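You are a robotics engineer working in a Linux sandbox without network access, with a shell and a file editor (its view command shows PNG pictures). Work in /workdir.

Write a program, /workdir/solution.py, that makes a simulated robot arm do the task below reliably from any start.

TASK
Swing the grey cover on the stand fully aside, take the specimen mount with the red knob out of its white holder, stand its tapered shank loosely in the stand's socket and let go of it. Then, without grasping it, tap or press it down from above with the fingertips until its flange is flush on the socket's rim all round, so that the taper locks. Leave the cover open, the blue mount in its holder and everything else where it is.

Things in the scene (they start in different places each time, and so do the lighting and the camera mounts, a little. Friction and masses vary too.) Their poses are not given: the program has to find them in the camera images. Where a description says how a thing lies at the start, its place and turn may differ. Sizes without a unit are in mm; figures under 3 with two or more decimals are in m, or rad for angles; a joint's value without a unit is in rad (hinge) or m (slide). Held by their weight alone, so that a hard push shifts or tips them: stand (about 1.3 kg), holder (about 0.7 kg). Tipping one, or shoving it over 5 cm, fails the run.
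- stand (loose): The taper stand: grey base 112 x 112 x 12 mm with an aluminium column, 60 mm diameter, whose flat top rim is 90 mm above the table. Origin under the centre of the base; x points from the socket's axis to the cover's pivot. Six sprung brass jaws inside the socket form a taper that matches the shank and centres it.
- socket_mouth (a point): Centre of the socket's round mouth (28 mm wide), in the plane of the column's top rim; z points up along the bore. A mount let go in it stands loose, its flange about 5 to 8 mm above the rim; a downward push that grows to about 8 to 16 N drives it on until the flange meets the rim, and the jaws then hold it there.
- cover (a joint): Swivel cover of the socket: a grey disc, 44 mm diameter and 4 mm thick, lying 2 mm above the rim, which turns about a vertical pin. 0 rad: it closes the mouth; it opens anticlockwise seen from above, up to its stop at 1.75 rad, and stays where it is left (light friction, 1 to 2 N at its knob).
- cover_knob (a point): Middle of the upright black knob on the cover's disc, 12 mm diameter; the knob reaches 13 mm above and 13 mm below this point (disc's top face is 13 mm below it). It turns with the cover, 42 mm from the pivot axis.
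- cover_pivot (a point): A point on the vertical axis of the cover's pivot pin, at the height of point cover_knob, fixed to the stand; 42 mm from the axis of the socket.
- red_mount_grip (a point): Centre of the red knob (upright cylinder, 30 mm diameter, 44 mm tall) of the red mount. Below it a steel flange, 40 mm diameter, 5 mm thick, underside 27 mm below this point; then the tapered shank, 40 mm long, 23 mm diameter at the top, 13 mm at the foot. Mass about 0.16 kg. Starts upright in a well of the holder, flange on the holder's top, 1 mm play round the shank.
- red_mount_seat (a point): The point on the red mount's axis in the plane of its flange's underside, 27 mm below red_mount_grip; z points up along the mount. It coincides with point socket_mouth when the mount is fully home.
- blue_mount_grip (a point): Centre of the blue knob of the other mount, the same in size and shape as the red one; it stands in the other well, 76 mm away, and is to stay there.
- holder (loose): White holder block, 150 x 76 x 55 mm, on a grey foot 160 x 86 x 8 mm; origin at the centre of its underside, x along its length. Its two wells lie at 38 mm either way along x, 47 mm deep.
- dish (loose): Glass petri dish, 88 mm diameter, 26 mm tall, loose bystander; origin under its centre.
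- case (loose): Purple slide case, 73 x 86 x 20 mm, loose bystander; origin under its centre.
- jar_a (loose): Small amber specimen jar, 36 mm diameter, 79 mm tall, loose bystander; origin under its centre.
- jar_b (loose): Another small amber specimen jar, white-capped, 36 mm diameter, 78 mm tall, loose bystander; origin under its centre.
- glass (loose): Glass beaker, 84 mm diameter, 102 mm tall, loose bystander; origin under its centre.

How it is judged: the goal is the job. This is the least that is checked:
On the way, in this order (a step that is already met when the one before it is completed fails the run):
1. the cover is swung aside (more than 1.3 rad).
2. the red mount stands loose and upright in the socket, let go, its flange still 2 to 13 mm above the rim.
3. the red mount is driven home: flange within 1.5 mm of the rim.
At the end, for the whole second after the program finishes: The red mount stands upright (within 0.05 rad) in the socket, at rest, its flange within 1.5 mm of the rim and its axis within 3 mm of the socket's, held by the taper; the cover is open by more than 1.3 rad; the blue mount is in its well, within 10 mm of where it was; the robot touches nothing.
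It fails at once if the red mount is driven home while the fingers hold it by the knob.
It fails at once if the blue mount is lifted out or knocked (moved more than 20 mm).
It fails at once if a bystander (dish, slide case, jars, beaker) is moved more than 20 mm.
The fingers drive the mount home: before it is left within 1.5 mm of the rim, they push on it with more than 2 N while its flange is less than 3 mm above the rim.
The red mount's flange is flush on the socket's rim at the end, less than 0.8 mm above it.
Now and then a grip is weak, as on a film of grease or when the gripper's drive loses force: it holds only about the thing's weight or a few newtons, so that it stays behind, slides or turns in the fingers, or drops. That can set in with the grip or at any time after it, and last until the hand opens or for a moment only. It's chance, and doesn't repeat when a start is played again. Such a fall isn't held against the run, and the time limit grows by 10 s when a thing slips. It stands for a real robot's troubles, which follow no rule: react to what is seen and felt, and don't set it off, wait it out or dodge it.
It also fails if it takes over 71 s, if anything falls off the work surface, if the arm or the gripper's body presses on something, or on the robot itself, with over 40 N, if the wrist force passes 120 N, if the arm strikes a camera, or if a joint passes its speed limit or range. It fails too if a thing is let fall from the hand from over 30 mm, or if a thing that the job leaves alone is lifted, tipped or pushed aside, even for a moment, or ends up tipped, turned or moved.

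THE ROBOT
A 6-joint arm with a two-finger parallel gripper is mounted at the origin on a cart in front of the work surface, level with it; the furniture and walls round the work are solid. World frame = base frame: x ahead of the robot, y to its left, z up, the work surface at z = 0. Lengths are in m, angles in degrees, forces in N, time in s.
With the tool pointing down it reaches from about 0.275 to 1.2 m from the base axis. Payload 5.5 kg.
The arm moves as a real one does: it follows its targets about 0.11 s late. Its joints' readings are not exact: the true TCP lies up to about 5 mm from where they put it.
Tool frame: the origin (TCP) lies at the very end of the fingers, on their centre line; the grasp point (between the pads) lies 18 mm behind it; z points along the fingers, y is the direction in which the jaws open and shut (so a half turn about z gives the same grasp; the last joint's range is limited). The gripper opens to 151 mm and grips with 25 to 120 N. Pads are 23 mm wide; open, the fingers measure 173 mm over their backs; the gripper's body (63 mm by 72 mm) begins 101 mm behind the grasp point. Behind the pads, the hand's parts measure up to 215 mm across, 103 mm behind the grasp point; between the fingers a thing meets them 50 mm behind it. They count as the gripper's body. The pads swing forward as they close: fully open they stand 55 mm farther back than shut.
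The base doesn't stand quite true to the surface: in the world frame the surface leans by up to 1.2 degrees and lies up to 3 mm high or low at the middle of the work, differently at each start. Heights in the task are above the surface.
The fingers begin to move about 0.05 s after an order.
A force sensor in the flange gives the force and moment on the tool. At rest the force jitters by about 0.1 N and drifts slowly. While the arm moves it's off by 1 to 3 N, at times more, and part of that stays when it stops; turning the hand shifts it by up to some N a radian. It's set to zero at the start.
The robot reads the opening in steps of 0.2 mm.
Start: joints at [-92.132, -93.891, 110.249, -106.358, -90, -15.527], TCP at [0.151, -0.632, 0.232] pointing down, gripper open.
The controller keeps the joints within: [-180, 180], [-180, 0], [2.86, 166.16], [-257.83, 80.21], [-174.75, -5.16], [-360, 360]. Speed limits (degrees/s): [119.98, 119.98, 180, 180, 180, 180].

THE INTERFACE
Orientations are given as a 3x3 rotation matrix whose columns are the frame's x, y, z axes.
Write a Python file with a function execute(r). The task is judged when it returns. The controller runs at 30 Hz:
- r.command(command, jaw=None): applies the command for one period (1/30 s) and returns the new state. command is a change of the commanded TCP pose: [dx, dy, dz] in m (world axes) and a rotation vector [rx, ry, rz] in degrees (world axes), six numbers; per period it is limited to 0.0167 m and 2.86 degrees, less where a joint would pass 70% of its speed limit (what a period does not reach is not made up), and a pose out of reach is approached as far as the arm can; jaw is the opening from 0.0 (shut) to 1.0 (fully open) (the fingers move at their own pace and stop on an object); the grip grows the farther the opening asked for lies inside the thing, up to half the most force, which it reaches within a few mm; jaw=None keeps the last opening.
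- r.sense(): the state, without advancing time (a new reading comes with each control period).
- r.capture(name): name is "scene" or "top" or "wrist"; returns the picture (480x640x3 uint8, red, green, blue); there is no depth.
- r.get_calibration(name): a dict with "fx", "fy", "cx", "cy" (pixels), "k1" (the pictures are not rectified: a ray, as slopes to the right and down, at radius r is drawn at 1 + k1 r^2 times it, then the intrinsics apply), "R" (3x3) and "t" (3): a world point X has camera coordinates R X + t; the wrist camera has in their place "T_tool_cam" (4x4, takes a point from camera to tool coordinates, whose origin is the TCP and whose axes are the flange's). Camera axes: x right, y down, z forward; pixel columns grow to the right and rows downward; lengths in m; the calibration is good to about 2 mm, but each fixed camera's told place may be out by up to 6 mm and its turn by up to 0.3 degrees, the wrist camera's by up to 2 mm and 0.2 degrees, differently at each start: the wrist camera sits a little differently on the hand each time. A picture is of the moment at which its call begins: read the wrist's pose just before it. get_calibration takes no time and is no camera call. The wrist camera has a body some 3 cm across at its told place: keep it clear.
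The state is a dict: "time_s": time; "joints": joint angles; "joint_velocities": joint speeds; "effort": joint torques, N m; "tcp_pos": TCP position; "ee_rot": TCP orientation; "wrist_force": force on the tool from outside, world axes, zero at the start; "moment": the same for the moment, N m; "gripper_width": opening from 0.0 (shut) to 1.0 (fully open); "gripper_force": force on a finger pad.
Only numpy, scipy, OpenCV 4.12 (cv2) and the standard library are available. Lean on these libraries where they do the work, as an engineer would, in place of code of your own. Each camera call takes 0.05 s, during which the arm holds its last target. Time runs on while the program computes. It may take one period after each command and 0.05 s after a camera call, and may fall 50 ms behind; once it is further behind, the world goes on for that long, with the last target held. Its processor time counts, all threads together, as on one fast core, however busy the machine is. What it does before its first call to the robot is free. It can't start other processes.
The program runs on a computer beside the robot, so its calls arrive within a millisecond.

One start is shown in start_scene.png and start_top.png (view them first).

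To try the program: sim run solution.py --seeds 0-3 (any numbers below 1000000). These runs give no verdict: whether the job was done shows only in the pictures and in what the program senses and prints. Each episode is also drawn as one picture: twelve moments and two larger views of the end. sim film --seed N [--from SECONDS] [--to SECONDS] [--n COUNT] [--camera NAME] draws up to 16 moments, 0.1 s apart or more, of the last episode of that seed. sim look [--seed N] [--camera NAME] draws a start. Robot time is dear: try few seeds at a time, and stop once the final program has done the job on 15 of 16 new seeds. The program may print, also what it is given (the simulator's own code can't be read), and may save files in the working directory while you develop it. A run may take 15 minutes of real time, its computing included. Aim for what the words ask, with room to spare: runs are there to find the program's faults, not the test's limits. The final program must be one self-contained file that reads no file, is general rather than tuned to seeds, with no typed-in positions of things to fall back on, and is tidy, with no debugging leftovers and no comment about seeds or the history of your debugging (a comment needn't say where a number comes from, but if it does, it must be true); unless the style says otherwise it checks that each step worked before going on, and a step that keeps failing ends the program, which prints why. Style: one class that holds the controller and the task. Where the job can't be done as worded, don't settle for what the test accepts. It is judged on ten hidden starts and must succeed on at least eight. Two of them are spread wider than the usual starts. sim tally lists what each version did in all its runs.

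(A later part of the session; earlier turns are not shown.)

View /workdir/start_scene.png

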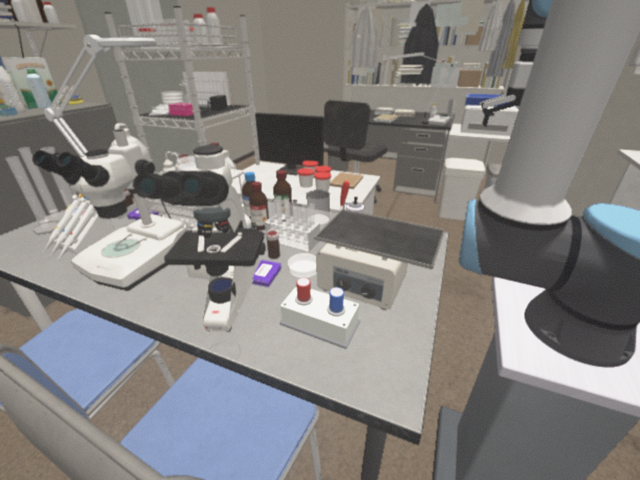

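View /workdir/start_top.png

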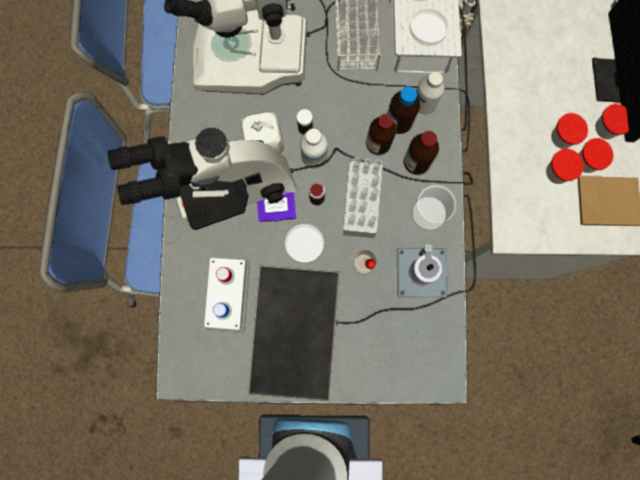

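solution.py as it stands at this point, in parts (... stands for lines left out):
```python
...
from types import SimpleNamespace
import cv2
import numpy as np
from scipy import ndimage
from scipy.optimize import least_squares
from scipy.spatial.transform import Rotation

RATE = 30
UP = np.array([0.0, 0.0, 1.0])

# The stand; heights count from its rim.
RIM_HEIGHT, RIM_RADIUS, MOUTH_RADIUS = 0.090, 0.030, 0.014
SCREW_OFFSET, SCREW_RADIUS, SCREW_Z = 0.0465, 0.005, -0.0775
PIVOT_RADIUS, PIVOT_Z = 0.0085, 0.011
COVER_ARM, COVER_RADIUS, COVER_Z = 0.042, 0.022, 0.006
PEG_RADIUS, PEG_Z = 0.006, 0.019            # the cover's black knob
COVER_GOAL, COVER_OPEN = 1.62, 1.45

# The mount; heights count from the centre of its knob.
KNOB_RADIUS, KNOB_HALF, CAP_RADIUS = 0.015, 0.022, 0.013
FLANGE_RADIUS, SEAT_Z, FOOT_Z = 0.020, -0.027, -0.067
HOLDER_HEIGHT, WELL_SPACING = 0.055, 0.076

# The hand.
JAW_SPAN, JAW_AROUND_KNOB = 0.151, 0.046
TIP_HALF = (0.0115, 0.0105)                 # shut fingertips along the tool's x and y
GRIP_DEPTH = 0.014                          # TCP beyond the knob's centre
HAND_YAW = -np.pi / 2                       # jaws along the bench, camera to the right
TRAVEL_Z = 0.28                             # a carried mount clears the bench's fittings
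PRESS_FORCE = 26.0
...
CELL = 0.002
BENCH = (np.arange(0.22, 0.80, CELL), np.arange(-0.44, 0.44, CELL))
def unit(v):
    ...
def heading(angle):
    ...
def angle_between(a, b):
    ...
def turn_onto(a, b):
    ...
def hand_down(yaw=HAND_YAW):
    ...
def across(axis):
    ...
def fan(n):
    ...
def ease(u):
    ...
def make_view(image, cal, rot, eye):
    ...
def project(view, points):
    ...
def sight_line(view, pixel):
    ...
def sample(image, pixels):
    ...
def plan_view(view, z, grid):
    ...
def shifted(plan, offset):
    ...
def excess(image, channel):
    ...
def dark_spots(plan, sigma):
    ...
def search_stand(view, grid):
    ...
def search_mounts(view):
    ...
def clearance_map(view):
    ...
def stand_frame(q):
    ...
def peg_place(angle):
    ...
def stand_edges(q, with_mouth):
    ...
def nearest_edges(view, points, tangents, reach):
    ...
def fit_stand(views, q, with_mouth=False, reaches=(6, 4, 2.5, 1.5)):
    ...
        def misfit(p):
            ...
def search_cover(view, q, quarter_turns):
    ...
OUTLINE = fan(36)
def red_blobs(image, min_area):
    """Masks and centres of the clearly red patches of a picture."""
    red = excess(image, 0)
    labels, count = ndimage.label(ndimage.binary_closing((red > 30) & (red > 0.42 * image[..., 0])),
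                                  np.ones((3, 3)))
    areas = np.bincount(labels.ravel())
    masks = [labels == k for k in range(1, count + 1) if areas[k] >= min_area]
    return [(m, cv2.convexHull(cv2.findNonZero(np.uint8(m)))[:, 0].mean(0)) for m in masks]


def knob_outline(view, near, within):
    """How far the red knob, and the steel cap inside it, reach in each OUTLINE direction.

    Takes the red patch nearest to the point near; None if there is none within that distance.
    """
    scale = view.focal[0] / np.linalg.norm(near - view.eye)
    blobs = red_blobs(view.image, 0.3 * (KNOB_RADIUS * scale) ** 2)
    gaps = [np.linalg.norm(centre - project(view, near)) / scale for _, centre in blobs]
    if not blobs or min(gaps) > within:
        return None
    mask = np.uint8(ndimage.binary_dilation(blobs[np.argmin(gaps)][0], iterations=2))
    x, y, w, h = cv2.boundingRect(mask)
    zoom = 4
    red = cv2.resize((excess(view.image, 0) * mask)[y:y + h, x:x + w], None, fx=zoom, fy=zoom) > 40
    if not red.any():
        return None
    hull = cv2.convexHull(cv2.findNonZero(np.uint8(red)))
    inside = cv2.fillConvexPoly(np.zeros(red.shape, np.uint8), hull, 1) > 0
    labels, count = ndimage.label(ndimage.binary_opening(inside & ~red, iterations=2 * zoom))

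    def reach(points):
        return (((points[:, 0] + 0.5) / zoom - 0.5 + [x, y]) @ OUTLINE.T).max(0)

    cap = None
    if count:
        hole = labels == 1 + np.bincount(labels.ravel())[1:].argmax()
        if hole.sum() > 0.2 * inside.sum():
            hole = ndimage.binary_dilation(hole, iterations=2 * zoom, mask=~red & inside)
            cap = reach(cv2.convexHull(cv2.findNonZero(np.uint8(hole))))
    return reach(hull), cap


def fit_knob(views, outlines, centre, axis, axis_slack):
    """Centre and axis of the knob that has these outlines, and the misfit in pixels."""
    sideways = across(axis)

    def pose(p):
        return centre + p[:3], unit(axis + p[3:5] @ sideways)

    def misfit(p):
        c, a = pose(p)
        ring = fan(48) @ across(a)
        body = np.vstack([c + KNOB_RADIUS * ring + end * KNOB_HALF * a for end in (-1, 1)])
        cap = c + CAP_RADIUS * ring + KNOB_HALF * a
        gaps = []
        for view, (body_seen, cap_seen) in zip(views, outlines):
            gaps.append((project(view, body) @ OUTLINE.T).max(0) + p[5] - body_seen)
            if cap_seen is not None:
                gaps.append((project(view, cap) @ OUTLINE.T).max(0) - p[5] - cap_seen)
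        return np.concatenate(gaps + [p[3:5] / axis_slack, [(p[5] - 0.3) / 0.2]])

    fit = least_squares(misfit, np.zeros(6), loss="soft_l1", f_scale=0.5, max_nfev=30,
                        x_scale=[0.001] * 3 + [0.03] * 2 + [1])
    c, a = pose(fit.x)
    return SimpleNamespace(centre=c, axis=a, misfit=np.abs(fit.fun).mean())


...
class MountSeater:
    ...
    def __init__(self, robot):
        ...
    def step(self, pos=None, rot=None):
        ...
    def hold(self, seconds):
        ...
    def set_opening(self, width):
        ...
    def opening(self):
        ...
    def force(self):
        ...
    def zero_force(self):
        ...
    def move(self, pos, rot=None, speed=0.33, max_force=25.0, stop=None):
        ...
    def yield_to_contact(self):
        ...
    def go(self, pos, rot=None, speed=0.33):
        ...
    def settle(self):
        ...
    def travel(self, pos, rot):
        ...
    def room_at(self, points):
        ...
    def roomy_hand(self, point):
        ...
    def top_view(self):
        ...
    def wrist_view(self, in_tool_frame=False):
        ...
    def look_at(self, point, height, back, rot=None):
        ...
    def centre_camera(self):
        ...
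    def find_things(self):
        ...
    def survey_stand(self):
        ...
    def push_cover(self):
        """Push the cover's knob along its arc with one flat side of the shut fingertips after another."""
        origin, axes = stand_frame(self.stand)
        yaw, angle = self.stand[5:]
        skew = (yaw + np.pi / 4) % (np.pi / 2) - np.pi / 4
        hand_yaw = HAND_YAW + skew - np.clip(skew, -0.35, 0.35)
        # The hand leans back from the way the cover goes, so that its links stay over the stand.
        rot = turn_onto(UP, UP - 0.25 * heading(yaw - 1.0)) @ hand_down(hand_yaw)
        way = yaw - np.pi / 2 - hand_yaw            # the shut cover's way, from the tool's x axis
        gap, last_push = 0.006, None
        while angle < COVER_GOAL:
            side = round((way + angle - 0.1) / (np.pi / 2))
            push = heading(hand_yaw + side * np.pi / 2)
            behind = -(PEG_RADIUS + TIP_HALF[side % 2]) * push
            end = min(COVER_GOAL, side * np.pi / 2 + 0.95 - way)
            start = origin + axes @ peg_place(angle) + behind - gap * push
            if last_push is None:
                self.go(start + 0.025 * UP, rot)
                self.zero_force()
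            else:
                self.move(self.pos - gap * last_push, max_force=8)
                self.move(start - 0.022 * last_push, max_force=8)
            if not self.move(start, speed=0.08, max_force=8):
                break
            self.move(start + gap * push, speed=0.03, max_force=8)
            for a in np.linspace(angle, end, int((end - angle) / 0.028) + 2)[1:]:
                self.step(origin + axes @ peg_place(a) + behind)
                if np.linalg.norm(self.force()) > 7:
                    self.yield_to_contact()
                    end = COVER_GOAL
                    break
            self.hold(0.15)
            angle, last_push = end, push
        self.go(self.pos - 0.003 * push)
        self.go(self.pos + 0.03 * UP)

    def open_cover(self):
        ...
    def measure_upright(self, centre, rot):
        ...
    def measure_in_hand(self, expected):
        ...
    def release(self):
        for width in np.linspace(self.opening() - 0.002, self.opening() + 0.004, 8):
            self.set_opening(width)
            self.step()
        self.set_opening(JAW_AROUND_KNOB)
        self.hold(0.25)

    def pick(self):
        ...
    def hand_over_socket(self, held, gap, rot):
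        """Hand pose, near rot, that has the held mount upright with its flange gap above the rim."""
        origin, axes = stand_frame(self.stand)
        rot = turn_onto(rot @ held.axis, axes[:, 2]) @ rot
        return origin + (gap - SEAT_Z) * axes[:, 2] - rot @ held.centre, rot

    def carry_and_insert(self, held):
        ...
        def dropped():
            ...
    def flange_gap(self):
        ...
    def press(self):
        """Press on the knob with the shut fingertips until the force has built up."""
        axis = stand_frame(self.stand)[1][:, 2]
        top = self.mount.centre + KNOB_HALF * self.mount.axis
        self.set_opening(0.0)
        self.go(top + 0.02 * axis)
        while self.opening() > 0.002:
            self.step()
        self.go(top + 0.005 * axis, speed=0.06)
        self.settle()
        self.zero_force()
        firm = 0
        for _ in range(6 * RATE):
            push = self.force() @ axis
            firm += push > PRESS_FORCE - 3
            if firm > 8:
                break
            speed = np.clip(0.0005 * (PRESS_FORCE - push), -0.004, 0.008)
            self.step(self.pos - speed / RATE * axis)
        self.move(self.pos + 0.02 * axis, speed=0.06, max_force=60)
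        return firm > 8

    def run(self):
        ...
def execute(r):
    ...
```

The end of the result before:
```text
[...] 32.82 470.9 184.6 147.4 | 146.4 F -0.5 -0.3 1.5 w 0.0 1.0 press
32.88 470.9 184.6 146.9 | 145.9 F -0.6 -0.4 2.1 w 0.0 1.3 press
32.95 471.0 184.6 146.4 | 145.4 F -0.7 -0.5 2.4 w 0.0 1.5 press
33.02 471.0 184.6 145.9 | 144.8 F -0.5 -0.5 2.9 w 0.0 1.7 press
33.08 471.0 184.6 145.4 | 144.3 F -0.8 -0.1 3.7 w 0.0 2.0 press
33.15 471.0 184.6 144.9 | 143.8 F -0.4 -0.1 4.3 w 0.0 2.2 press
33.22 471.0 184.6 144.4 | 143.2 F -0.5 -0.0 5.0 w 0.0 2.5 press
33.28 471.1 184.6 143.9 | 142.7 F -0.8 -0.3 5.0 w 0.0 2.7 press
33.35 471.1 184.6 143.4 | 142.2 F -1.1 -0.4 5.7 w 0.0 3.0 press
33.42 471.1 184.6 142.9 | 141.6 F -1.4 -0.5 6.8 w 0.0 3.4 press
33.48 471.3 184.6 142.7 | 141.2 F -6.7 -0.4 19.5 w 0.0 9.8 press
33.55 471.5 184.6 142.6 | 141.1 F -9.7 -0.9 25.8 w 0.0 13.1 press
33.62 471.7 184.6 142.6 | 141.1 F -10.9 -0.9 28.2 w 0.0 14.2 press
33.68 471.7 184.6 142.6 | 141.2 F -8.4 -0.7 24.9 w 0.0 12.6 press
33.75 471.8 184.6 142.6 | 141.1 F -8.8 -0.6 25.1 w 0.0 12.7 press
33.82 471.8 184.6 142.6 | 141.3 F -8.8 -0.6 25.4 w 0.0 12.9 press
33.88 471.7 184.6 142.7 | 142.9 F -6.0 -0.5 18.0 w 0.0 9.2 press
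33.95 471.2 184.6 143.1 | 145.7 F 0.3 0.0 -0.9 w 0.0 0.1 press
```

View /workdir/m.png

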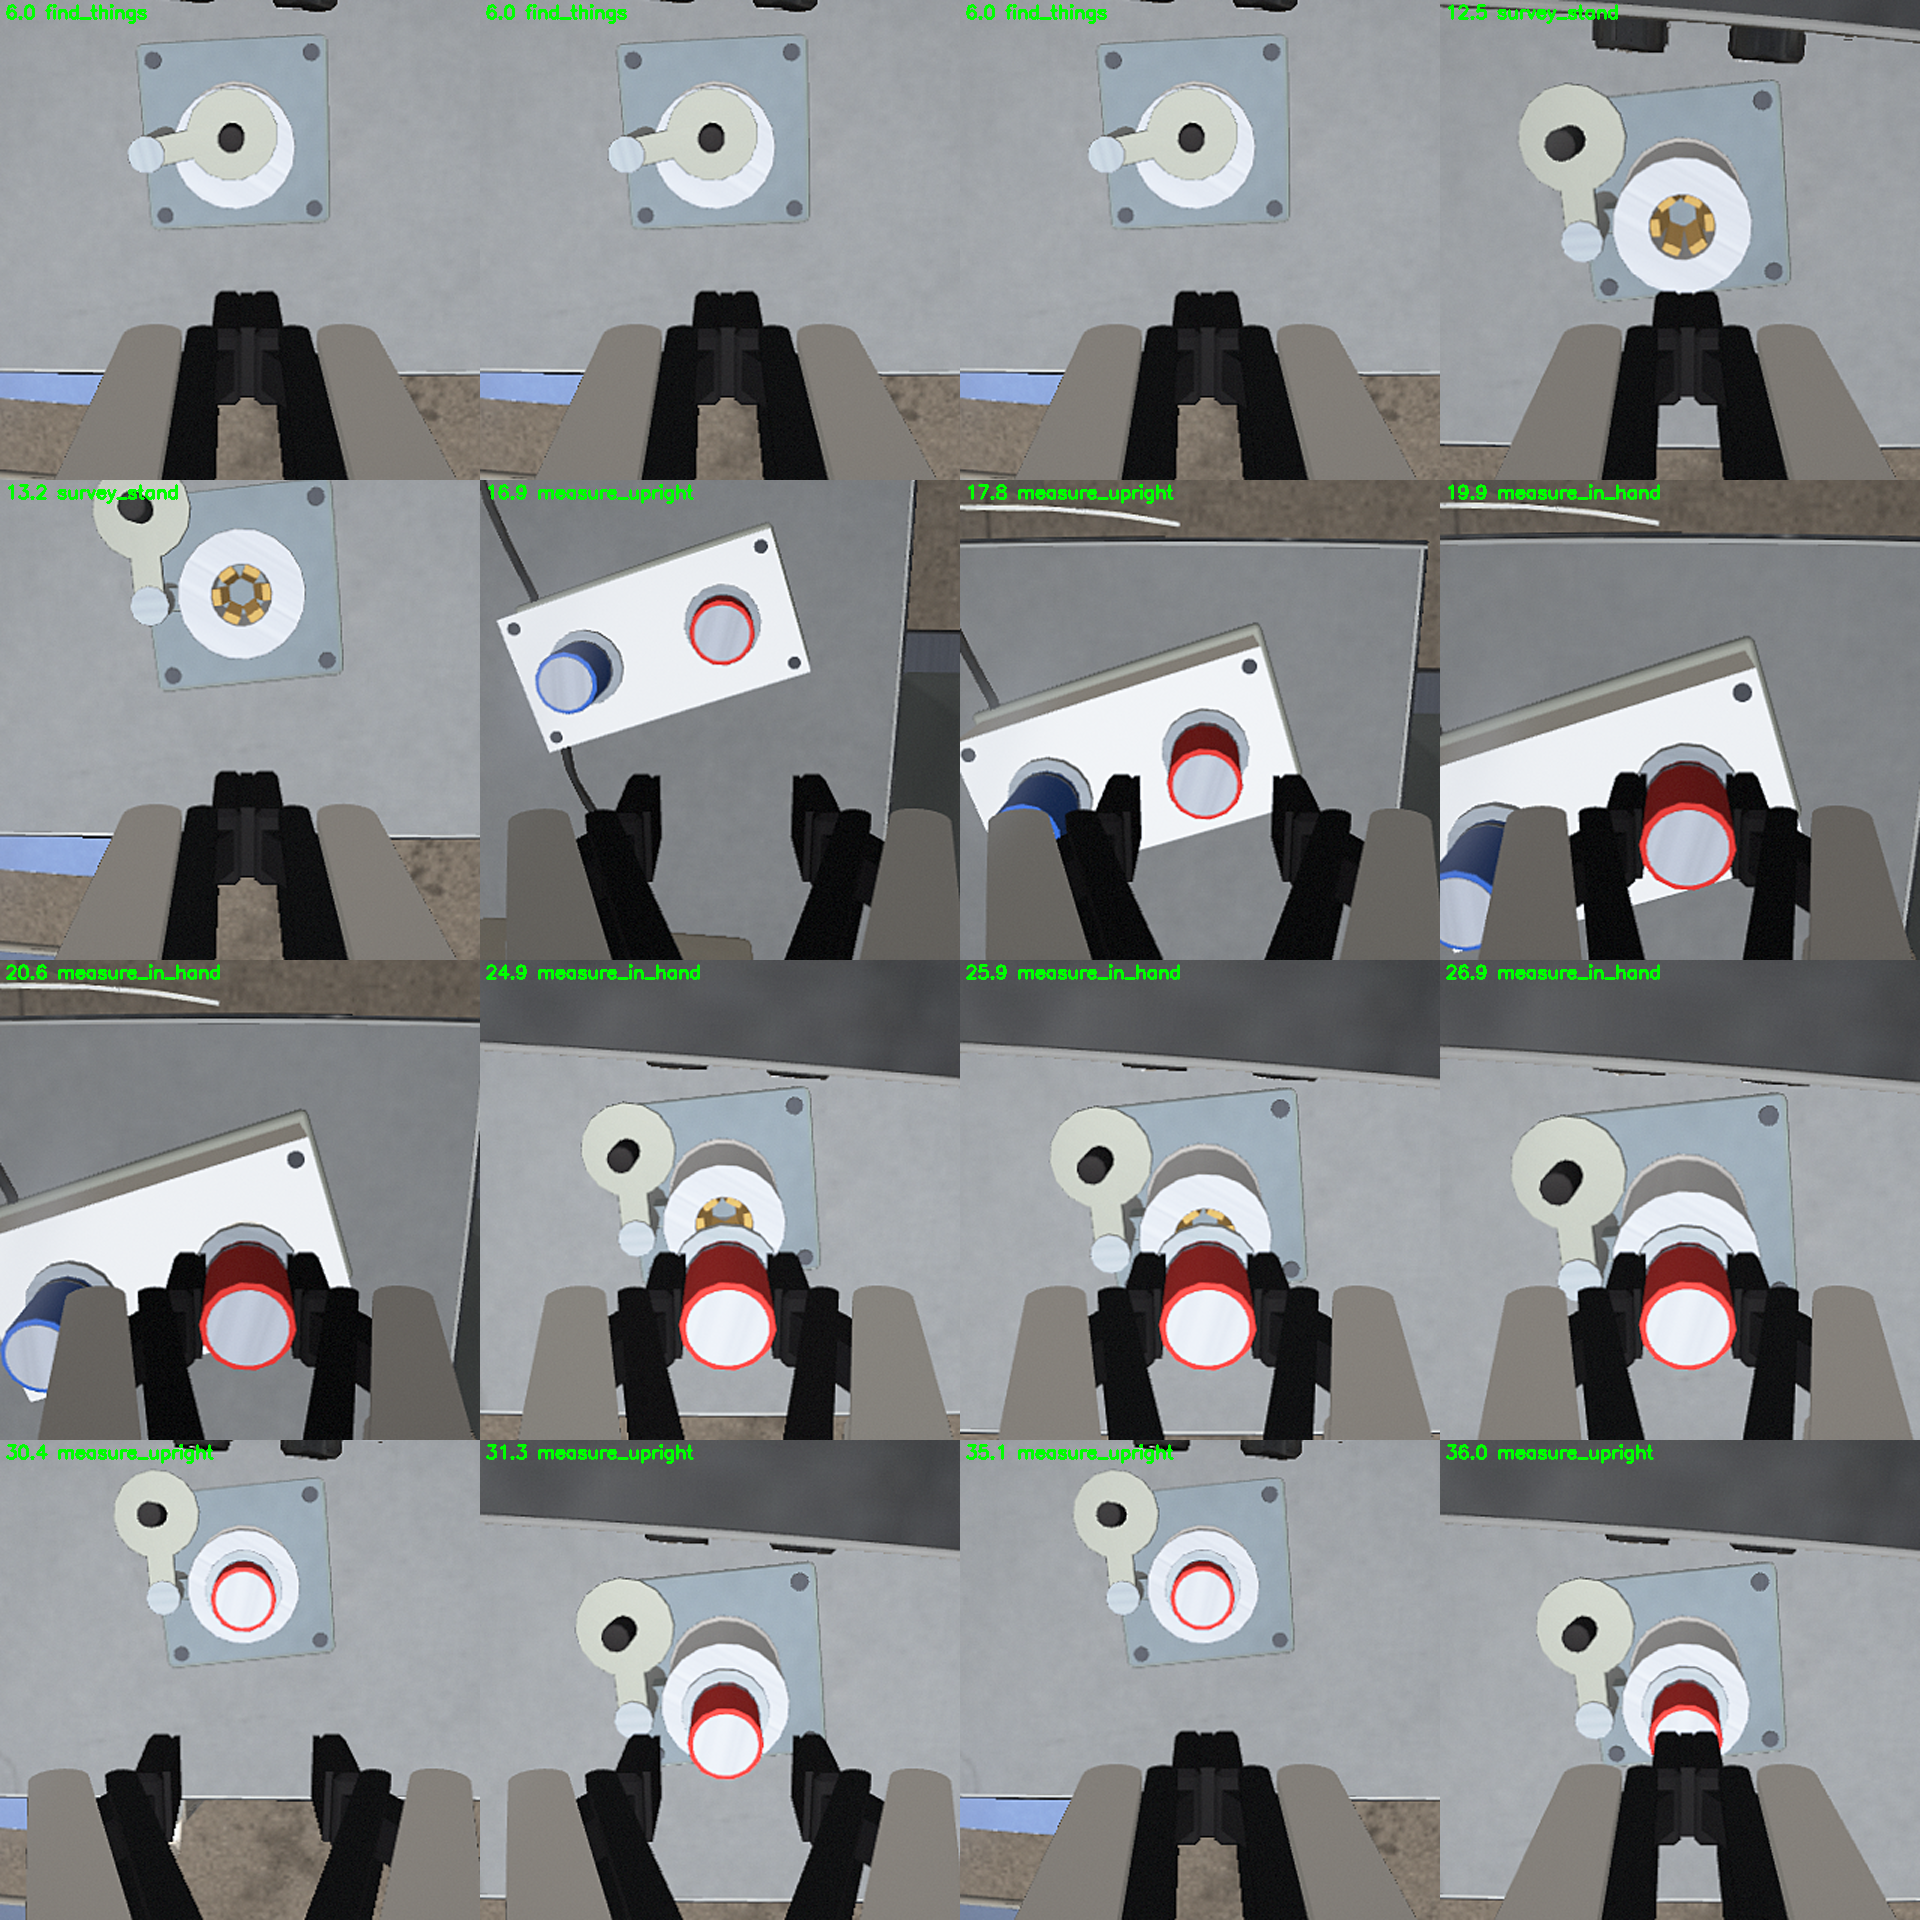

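```bash
cd /workdir; cat > t2.py <<'E'
import pickle
from solution import *
np.set_printoptions(precision=2,suppress=True,linewidth=150)
L,V,q=pickle.load(open('d/run_470_184.pk','rb'))
V=[v for v in V if v[0]!='top']
def world(i):
    ph,t,tool,v=V[i]
    if not tool: return v
    l=min(L,key=lambda l:abs(l[0]-t));R=hand_down()
    return SimpleNamespace(image=v.image,rot=v.rot@R.T,eye=np.array(l[1:4])+R@v.eye,k1=v.k1,focal=v.focal,centre=v.centre)
G=[([5,6,7],[.3867,-.2595,.0858]),([12,13],[.4706,.185,.123])]
D=[([world(i) for i in I],np.array(c)) for I,c in G]
O=[[knob_outline(v,c,.03) for v in vs] for vs,c in D]
def res(p,sep=False):
    out=[]
    for k,(vs,c) in enumerate(D):
        c=c+p[3*k:3*k+3]/1e3;a=unit(np.array([q[4],-q[3],1]));ring=fan(48)@across(a)
        R,rc,hc,hb,b,b2=p[6:]
        body=np.vstack([c+R/1e3*ring+e/1e3*a for e in(22,hb)]);cap=c+rc/1e3*ring+hc/1e3*a
        for v,(B,C) in zip(vs,O[k]):
            out+=[(project(v,body)@OUTLINE.T).max(0)+b-B,(project(v,cap)@OUTLINE.T).max(0)-b2-C]
    return out if sep else np.concatenate(out+[[(p[10]-.3)*.5,(p[11]-.3)*.5]])
r=least_squares(res,[0]*6+[15,13,22,-22,.3,.3],loss='soft_l1',f_scale=.3);print(r.x,abs(r.fun).mean())
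for x in res(r.x,1): print(x[::3])
cv2.imwrite('m.png',np.hstack([cv2.resize(V[i][3].image[195:330,270:370,::-1],None,fx=7,fy=7,interpolation=cv2.INTER_NEAREST) for i in(8,9)]))
E
python3 t2.py
```

View /workdir/m.png

```text
[  0.08  -1.71   2.52  -0.    -1.07   2.18  14.94  12.27  23.04 -15.69  -0.42  -0.11] 0.22306038533126168
[ 0.1   0.01  0.13  0.2   0.23 -0.11 -0.2  -0.5  -0.1   0.15  0.19 -0.08]
[ 0.48  0.3   0.16  0.31  0.02  0.02  0.19 -0.14 -0.18  0.19  0.09  0.15]
[ 0.04 -0.06  0.01  0.4   0.33  0.25 -0.07  0.46  0.39  0.7   0.49  0.1 ]
[ 0.05 -0.   -0.12  0.1   0.07  0.11  0.44  0.22  0.07  0.11  0.04  0.02]
[-0.17 -0.32  0.04 -0.06  0.23 -0.23 -0.08  0.21 -1.58 -1.09 -0.36  0.86]
[ 0.34 -0.07 -0.25  0.1   0.04 -0.12  0.42  0.15  0.15  0.31 -0.16 -0.09]
[ 0.17 -0.03 -0.05  0.09 -0.26 -0.45 -0.44 -0.32 -0.15  0.21  0.16  0.22]
[ 0.32  0.24 -0.02 -0.02 -0.31 -0.46 -0.03 -0.39 -0.23  0.05  0.2   0.22]
[-0.27 -0.69 -0.19  0.35 -0.06  0.14 -0.04  0.15  0.16  0.19  0.04 -0.06]
[-0.52 -0.32 -0.15  0.31  0.17  0.28  0.22 -0.04 -0.11 -0.12 -0.35 -0.46]
```

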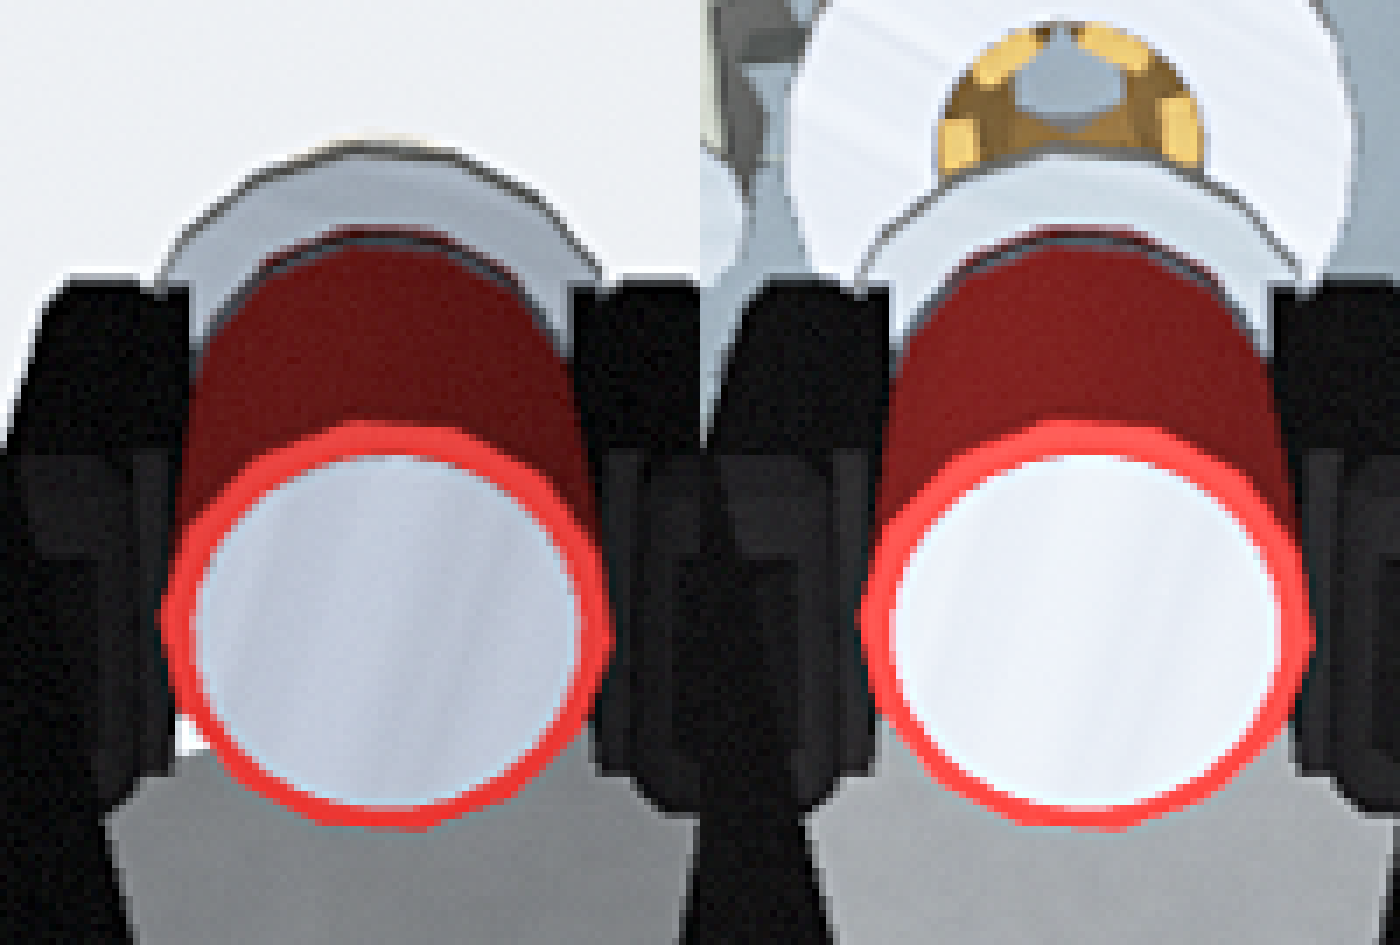

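```bash
cd /workdir; cat > t3.py <<'E'
import pickle,sys
import solution as S
from solution import *
np.set_printoptions(precision=2,suppress=True,linewidth=150)
N='RIM_RADIUS MOUTH_RADIUS SCREW_OFFSET SCREW_RADIUS SCREW_Z PIVOT_RADIUS PIVOT_Z COVER_RADIUS COVER_Z'.split()
d0=np.array([getattr(S,n) for n in N])
def go(vs,q,mouth):
  p=np.r_[q,d0]
  def m(p):
    for n,x in zip(N,p[7:]): setattr(S,n,x)
    return stand_edges(p[:7],mouth)
  for reach in(4,2,1.5,1.5):
    P,T,nm=m(p);E=[nearest_edges(v,P,T,reach) for v in vs]
    f=lambda p:np.concatenate([((project(v,m(p)[0])-a)*n).sum(1) for v,(a,n,_) in zip(vs,E)]+[(p[7:]-d0)*100])
    p=least_squares(f,p,loss='cauchy',f_scale=.4,x_scale=.001).x
  print(p[:3]*1e3,p[3:7]*100,dict(zip(N,(p[7:]*1e3).round(2).tolist())))
L,V,q=pickle.load(open('d/run_470_184.pk','rb'));V=[v[3] for v in V if v[0]!='top']
go(V[3:5],q,True);go([V[i] for i in(3,4,12,13)],q,False);go([V[i] for i in(14,15)],q,False)
o=pickle.load(open('d/e1_True.pk','rb'));W=[make_view(a[0],a[1],a[2],-a[2].T@a[3]) for a in o[2:5]]
go(W+[V[2]],np.array([.4685,.1834,.088,-.005,.009,.049,.168]),False)
E
python3 t3.py
```

```text
[470.32 184.04  91.87] [ -0.89   0.78  10.4  153.73] {'RIM_RADIUS': 29.46, 'MOUTH_RADIUS': 14.24, 'SCREW_OFFSET': 46.1, 'SCREW_RADIUS': 5.01, 'SCREW_Z': -76.81, 'PIVOT_RADIUS': 8.52, 'PIVOT_Z': 9.08, 'COVER_RADIUS': 21.33, 'COVER_Z': 6.3}
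[470.36 183.96  91.6 ] [ -0.87   0.81  10.34 153.7 ] {'RIM_RADIUS': 29.49, 'MOUTH_RADIUS': 14.0, 'SCREW_OFFSET': 46.2, 'SCREW_RADIUS': 5.02, 'SCREW_Z': -77.29, 'PIVOT_RADIUS': 8.55, 'PIVOT_Z': 8.94, 'COVER_RADIUS': 21.36, 'COVER_Z': 6.17}
[470.54 183.72  92.37] [ -0.84   0.84  10.42 153.43] {'RIM_RADIUS': 29.42, 'MOUTH_RADIUS': 14.0, 'SCREW_OFFSET': 46.02, 'SCREW_RADIUS': 5.04, 'SCREW_Z': -77.03, 'PIVOT_RADIUS': 8.49, 'PIVOT_Z': 8.66, 'COVER_RADIUS': 21.29, 'COVER_Z': 6.53}
[468.63 183.35  88.43] [-0.61  1.08  4.93 17.53] {'RIM_RADIUS': 29.8, 'MOUTH_RADIUS': 14.0, 'SCREW_OFFSET': 46.71, 'SCREW_RADIUS': 5.09, 'SCREW_Z': -79.0, 'PIVOT_RADIUS': 8.56, 'PIVOT_Z': 10.61, 'COVER_RADIUS': 22.54, 'COVER_Z': 4.86}
```

```bash
cd /workdir; cat > p1.py <<'E'
s=open('solution.py').read()
def rep(a,b):
    global s
    assert s.count(a)==1,(s.count(a),a)
    s=s.replace(a,b)
rep("0.090, 0.030, 0.014","0.090, 0.0295, 0.0141")
rep("0.0465, 0.005, -0.0775","0.046, 0.005, -0.077")
rep("0.0085, 0.011","0.0085, 0.009")
rep("0.042, 0.022, 0.006","0.042, 0.0214, 0.006")
rep("# The stand; heights count from its rim.","# The stand, with its radii as they appear in pictures; heights count from its rim.")
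rep("""KNOB_RADIUS, KNOB_HALF, CAP_RADIUS = 0.015, 0.022, 0.013
""","""KNOB_RADIUS, KNOB_HALF, RED_FOOT_Z = 0.0148, 0.022, -0.016     # a dark band ends the red
CAP_RADIUS, CAP_Z = 0.0123, 0.0228
""")
rep("""ndimage.binary_closing((red > 30) & (red > 0.42 * image[..., 0])),
                                  np.ones((3, 3)))""","""(red > 25) & (red > 0.42 * image[..., 0]), np.ones((3, 3)))""")
rep("""    mask = np.uint8(ndimage.binary_dilation(blobs[np.argmin(gaps)][0], iterations=2))
""","""    blob, redness = blobs[np.argmin(gaps)][0], excess(view.image, 0)
    mask = cv2.dilate(np.uint8(blob), None)
""")
rep("""    red = cv2.resize((excess(view.image, 0) * mask)[y:y + h, x:x + w], None, fx=zoom, fy=zoom) > 40
    if not red.any():
        return None
""","""    red = cv2.resize((redness * mask)[y:y + h, x:x + w], None, fx=zoom, fy=zoom)
    red = red > min(45, 0.6 * np.percentile(redness[blob], 30))
""")
rep("""c + KNOB_RADIUS * ring + end * KNOB_HALF * a for end in (-1, 1)])
        cap = c + CAP_RADIUS * ring + KNOB_HALF * a""","""c + KNOB_RADIUS * ring + z * a for z in (RED_FOOT_Z, KNOB_HALF)])
        cap = c + CAP_RADIUS * ring + CAP_Z * a""")
rep(" + p[5] - body_seen"," - body_seen");rep(" - p[5] - cap_seen"," - cap_seen")
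rep(", [(p[5] - 0.3) / 0.2]])","])");rep("np.zeros(6), loss","np.zeros(5), loss");rep(" + [0.03] * 2 + [1])"," + [0.03] * 2)")
# cover: slide
rep("""            start = origin + axes @ peg_place(angle) + behind - gap * push
""","""            angles = np.linspace(angle, end, int((end - angle) / 0.025) + 2)
            path = origin + np.array([peg_place(a) for a in angles]) @ axes.T
            # Sliding a little ahead of the rolling knob makes friction help it along its arc.
            along = np.cross(UP, push)
            slide = 0.35 * path @ along - PEG_RADIUS * angles
            path += behind + np.outer(slide - (slide.min() + slide.max()) / 2, along)
            start = path[0] - gap * push
""")
rep("""            for a in np.linspace(angle, end, int((end - angle) / 0.028) + 2)[1:]:
                self.step(origin + axes @ peg_place(a) + behind)
""","""            for point in path[1:]:
                self.step(point)
""")
rep("""                self.go(start + 0.025 * UP, rot)
""","""                self.go(start + 0.025 * UP, rot)
                self.settle()
""")
rep("np.linspace(self.opening() - 0.002, self.opening() + 0.004, 8)","np.linspace(self.opening(), self.opening() + 0.005, 6)")
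rep("""            speed = np.clip(0.0005 * (PRESS_FORCE - push), -0.004, 0.008)
            self.step(self.pos - speed / RATE * axis)
""","""            speed = np.clip(0.0004 * (PRESS_FORCE - push), -0.004, 0.007)
            self.step(self.pos + (0.0005 * (self.force() - push * axis) - speed * axis) / RATE)
""")
rep("""        origin, axes = stand_frame(self.stand)
        knob = self.measure_upright(""","""        origin, axes = stand_frame(self.stand)
        self.set_opening(JAW_AROUND_KNOB)
        knob = self.measure_upright(""")
rep("top = self.mount.centre + KNOB_HALF *","top = self.mount.centre + CAP_Z *")
open('solution.py','w').write(s)
E
python3 p1.py; cat solution.py devtail.py > dev.py; sim run dev.py --seeds 1-5
```

```text
seed 1: ran (37.4 s, 0.92 s of it while the program computed)
  peaks (forces smoothed over 0.04 s; joint_speed as a share of its limit): {'wrist_N': 25.29, 'joint_speed': 0.37}
  printed:
      4.8 find_things F3.0  [ 457.2 -226.8   93.4] [-0.006  0.017  0.459  0.139] {'cover': 0.88, 'pivot': 1.0, 'rim': 0.92, 'screw': 1.0} shift 1.6
     10.6 push_cover F3.4  
     12.3 survey_stand F4.1  [ 457.1 -226.7   93.5] [-0.006  0.016  0.458  1.626] {'cover': 0.84, 'mouth': 1.0, 'pivot': 1.0, 'rim': 1.0, 'screw': 0.73} shift 1.6
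     16.9 measure_upright F4.1 c=[420.6 278.1  84.8] a=[-0.005 -0.018  1.   ] m=0.36 
     19.1 measure_in_hand F0.0 c=[  0.2   0.  -14.2] a=[ 0.014 -0.003 -1.   ] m=0.23 
     19.8 measure_in_hand F0.0 c=[  0.2   0.  -14.2] a=[ 0.014 -0.003 -1.   ] m=0.23 
     19.8 pick F16.1 c=[  0.2   0.  -14.2] a=[ 0.014 -0.003 -1.   ] m=0.23 
     24.3 measure_in_hand F0.0 c=[  0.2   0.1 -14.3] a=[ 0.014 -0.003 -1.   ] m=0.24 
     25.2 measure_in_hand F0.0 c=[  0.2   0.1 -14.3] a=[ 0.015 -0.003 -1.   ] m=0.24 
     26.4 measure_in_hand F0.0 c=[  0.1   0.1 -14.2] a=[ 0.017 -0.002 -1.   ] m=0.25 
     28.5 carry_and_insert F4.5 True 
     30.4 measure_upright F4.2 c=[ 457.5 -226.6  124.8] a=[ 0.013 -0.004  1.   ] m=0.20 
     30.4 flange_gap F4.2 0.004277119108083564 
    gap 0.004277119108083564
     34.3 press F25.9 True 
    press True
     36.0 measure_upright F2.9 c=[ 457.5 -226.6  121.2] a=[ 0.011 -0.006  1.   ] m=0.19 
     36.0 flange_gap F2.9 0.0006859491184846978 
    gap 0.0006859491184846978
    tag 457_-227
seed 2: ran (38.18 s, 0.93 s of it while the program computed)
  peaks (forces smoothed over 0.04 s; joint_speed as a share of its limit): {'wrist_N': 25.46, 'joint_speed': 0.41}
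  printed:
      6.7 find_things F2.5  [540.8 196.6  92.7] [ 0.012 -0.006 -0.186  0.245] {'cover': 0.8, 'pivot': 1.0, 'rim': 0.79, 'screw': 1.0} shift -0.2
     12.4 push_cover F3.3  
     14.1 survey_stand F2.8  [540.8 197.   91.6] [ 0.009 -0.005 -0.186  1.601] {'cover': 0.88, 'mouth': 1.0, 'pivot': 1.0, 'rim': 1.0, 'screw': 0.79} shift -0.2
     18.4 measure_upright F3.0 c=[ 480.4 -201.2   79. ] a=[ 0.001 -0.028  1.   ] m=0.20 
     20.6 measure_in_hand F0.0 c=[ -0.8   0.1 -12.7] a=[ 0.028 -0.002 -1.   ] m=0.23 
     21.3 measure_in_hand F0.0 c=[ -0.7   0.1 -12.7] a=[ 0.028 -0.003 -1.   ] m=0.21 
     21.3 pick F14.6 c=[ -0.7   0.1 -12.7] a=[ 0.028 -0.003 -1.   ] m=0.21 
     25.4 measure_in_hand F0.0 c=[ -0.6   0.  -13. ] a=[ 0.029 -0.003 -1.   ] m=0.26 
     26.3 measure_in_hand F0.0 c=[ -0.6   0.  -12.9] a=[ 0.028 -0.004 -1.   ] m=0.26 
     27.4 measure_in_hand F0.0 c=[ -0.7   0.  -12.9] a=[ 0.029 -0.004 -1.   ] m=0.24 
     29.5 carry_and_insert F4.8 True 
     31.4 measure_upright F3.4 c=[540.6 196.5 123.2] a=[-0.002 -0.023  1.   ] m=0.21 
     31.4 flange_gap F3.4 0.0046722696516229584 
    gap 0.0046722696516229584
     35.1 press F26.0 True 
    press True
     36.8 measure_upright F2.4 c=[540.6 196.6 118.8] a=[-0.002 -0.022  1.   ] m=0.19 
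     36.8 flange_gap F2.4 0.00024361965338678813 
    gap 0.00024361965338678813
    tag 541_197
seed 3: ran (38.79 s, 1.51 s of it while the program computed)
  peaks (forces smoothed over 0.04 s; joint_speed as a share of its limit): {'wrist_N': 26.44, 'joint_speed': 0.36}
  printed:
      5.5 find_things F2.9  [ 518.4 -243.8   85.7] [ 0.003 -0.019  0.184  0.207] {'cover': 0.78, 'pivot': 1.0, 'rim': 0.9, 'screw': 1.0} shift 0.3
     11.3 push_cover F2.9  
     13.0 survey_stand F2.4  [ 518.1 -243.3   84.9] [ 0.001 -0.02   0.182  1.627] {'cover': 0.9, 'mouth': 1.0, 'pivot': 1.0, 'rim': 1.0, 'screw': 0.76} shift 0.3
     17.7 measure_upright F2.8 c=[353.1 263.4  76.2] a=[-0.019 -0.016  1.   ] m=0.25 
     19.9 measure_in_hand F0.0 c=[  0.2  -0.3 -14.4] a=[ 0.014  0.016 -1.   ] m=0.34 
     20.6 measure_in_hand F0.0 c=[  0.   -0.2 -14.3] a=[ 0.023  0.011 -1.   ] m=0.23 
     20.6 pick F19.7 c=[  0.   -0.2 -14.3] a=[ 0.023  0.011 -1.   ] m=0.23 
     25.3 measure_in_hand F0.0 c=[  0.   -0.2 -14.4] a=[ 0.022  0.011 -1.   ] m=0.24 
     26.3 measure_in_hand F0.0 c=[ -0.   -0.2 -14.3] a=[ 0.022  0.011 -1.   ] m=0.25 
     27.7 measure_in_hand F0.0 c=[ -0.   -0.2 -14.4] a=[ 0.026  0.011 -1.   ] m=0.24 
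     29.8 carry_and_insert F4.3 True 
     31.8 measure_upright F3.7 c=[ 517.3 -243.5  117.5] a=[-0.016 -0.013  1.   ] m=0.25 
     31.8 flange_gap F3.7 0.005639334424528663 
    gap 0.005639334424528663
     35.8 press F26.8 True 
    press True
     37.5 measure_upright F2.2 c=[ 517.4 -243.5  113. ] a=[-0.016 -0.013  1.   ] m=0.22 
     37.5 flange_gap F2.2 0.0011454126077516571 
    gap 0.0011454126077516571
    tag 518_-243
seed 4: ran (38.42 s, 0.73 s of it while the program computed)
  peaks (forces smoothed over 0.04 s; joint_speed as a share of its limit): {'wrist_N': 25.6, 'joint_speed': 0.43}
  printed:
      6.4 find_things F2.6  [500.7 185.9  92.5] [-0.004  0.007 -0.191  0.317] {'cover': 0.85, 'pivot': 1.0, 'rim': 0.73, 'screw': 1.0} shift 0.2
     12.1 push_cover F3.3  
     13.8 survey_stand F3.0  [500.5 186.   91.7] [-0.005  0.008 -0.191  1.635] {'cover': 0.9, 'mouth': 1.0, 'pivot': 1.0, 'rim': 1.0, 'screw': 0.79} shift 0.2
     18.1 measure_upright F3.0 c=[ 545.2 -238.3   86. ] a=[-0.003 -0.15   0.989] m=0.92 
     20.3 measure_in_hand F0.0 c=[  2.3   0.1 -12.5] a=[ 0.005 -0.007 -1.   ] m=0.19 
     21.0 measure_in_hand F0.0 c=[  1.7   0.  -12. ] a=[ 0.024  0.    -1.   ] m=0.41 
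     21.0 pick F14.6 c=[  1.7   0.  -12. ] a=[ 0.024  0.    -1.   ] m=0.41 
     25.1 measure_in_hand F0.0 c=[  2.8   0.1 -13.8] a=[ 0.008 -0.007 -1.   ] m=0.22 
     26.1 measure_in_hand F0.0 c=[  2.8   0.1 -13.7] a=[ 0.008 -0.007 -1.   ] m=0.21 
     27.2 measure_in_hand F0.0 c=[  2.8   0.1 -13.6] a=[ 0.008 -0.007 -1.   ] m=0.21 
     29.6 carry_and_insert F4.3 True 
     31.6 measure_upright F2.9 c=[500.7 186.2 125.9] a=[ 0.01  -0.005  1.   ] m=0.28 
     31.6 flange_gap F2.9 0.007215860623993977 
    gap 0.007215860623993977
     35.4 press F26.3 True 
    press True
     37.1 measure_upright F2.4 c=[500.7 186.1 119.2] a=[ 0.008 -0.005  1.   ] m=0.28 
     37.1 flange_gap F2.4 0.0005864546685522831 
    gap 0.0005864546685522831
    tag 501_186
seed 5: ran (35.86 s, 0.47 s of it while the program computed)
  peaks (forces smoothed over 0.04 s; joint_speed as a share of its limit): {'wrist_N': 26.91, 'joint_speed': 0.39}
  printed:
      4.6 find_things F2.7  [ 421.2 -151.6   86.3] [ 0.011 -0.001 -0.041  0.158] {'cover': 0.75, 'pivot': 0.88, 'rim': 0.96, 'screw': 1.0} shift -0.4
     10.5 push_cover F3.2  
     12.2 survey_stand F2.8  [ 421.2 -151.5   86.2] [ 0.013  0.001 -0.041  1.614] {'cover': 0.91, 'mouth': 1.0, 'pivot': 0.85, 'rim': 1.0, 'screw': 0.79} shift -0.4
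     16.0 measure_upright F4.0 c=[388.4 186.9  83.7] a=[ 0.004 -0.028  1.   ] m=0.22 
     18.2 measure_in_hand F0.0 c=[ -0.1  -0.  -14.3] a=[ 0.032 -0.002 -0.999] m=0.23 
     18.9 measure_in_hand F0.0 c=[ -0.   -0.  -14.4] a=[ 0.033 -0.003 -0.999] m=0.24 
     18.9 pick F15.2 c=[ -0.   -0.  -14.4] a=[ 0.033 -0.003 -0.999] m=0.24 
     22.7 measure_in_hand F0.0 c=[  0.1  -0.1 -14.7] a=[ 0.032 -0.003 -0.999] m=0.26 
     23.7 measure_in_hand F0.0 c=[  0.1  -0.  -14.8] a=[ 0.033 -0.003 -0.999] m=0.25 
     24.8 measure_in_hand F0.0 c=[  0.1  -0.  -14.8] a=[ 0.034 -0.004 -0.999] m=0.25 
     26.9 carry_and_insert F4.6 True 
     28.9 measure_upright F3.5 c=[ 421.2 -152.   119.3] a=[ 0.004 -0.024  1.   ] m=0.19 
     28.9 flange_gap F3.5 0.006075177420775097 
    gap 0.006075177420775097
     32.8 press F27.2 True 
    press True
     34.5 measure_upright F3.0 c=[ 421.1 -151.9  114.5] a=[ 0.004 -0.023  1.   ] m=0.19 
     34.5 flange_gap F3.0 0.001220537469381654 
    gap 0.001220537469381654
    tag 421_-151
seed 1 drawn, picture: /workdir/pics/film_8_1.png
seed 2 drawn, picture: /workdir/pics/film_8_2.png
seed 3 drawn, picture: /workdir/pics/film_8_3.png
seed 4 drawn, picture: /workdir/pics/film_8_4.png
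seed 5 drawn, picture: /workdir/pics/film_8_5.png
5 run
```

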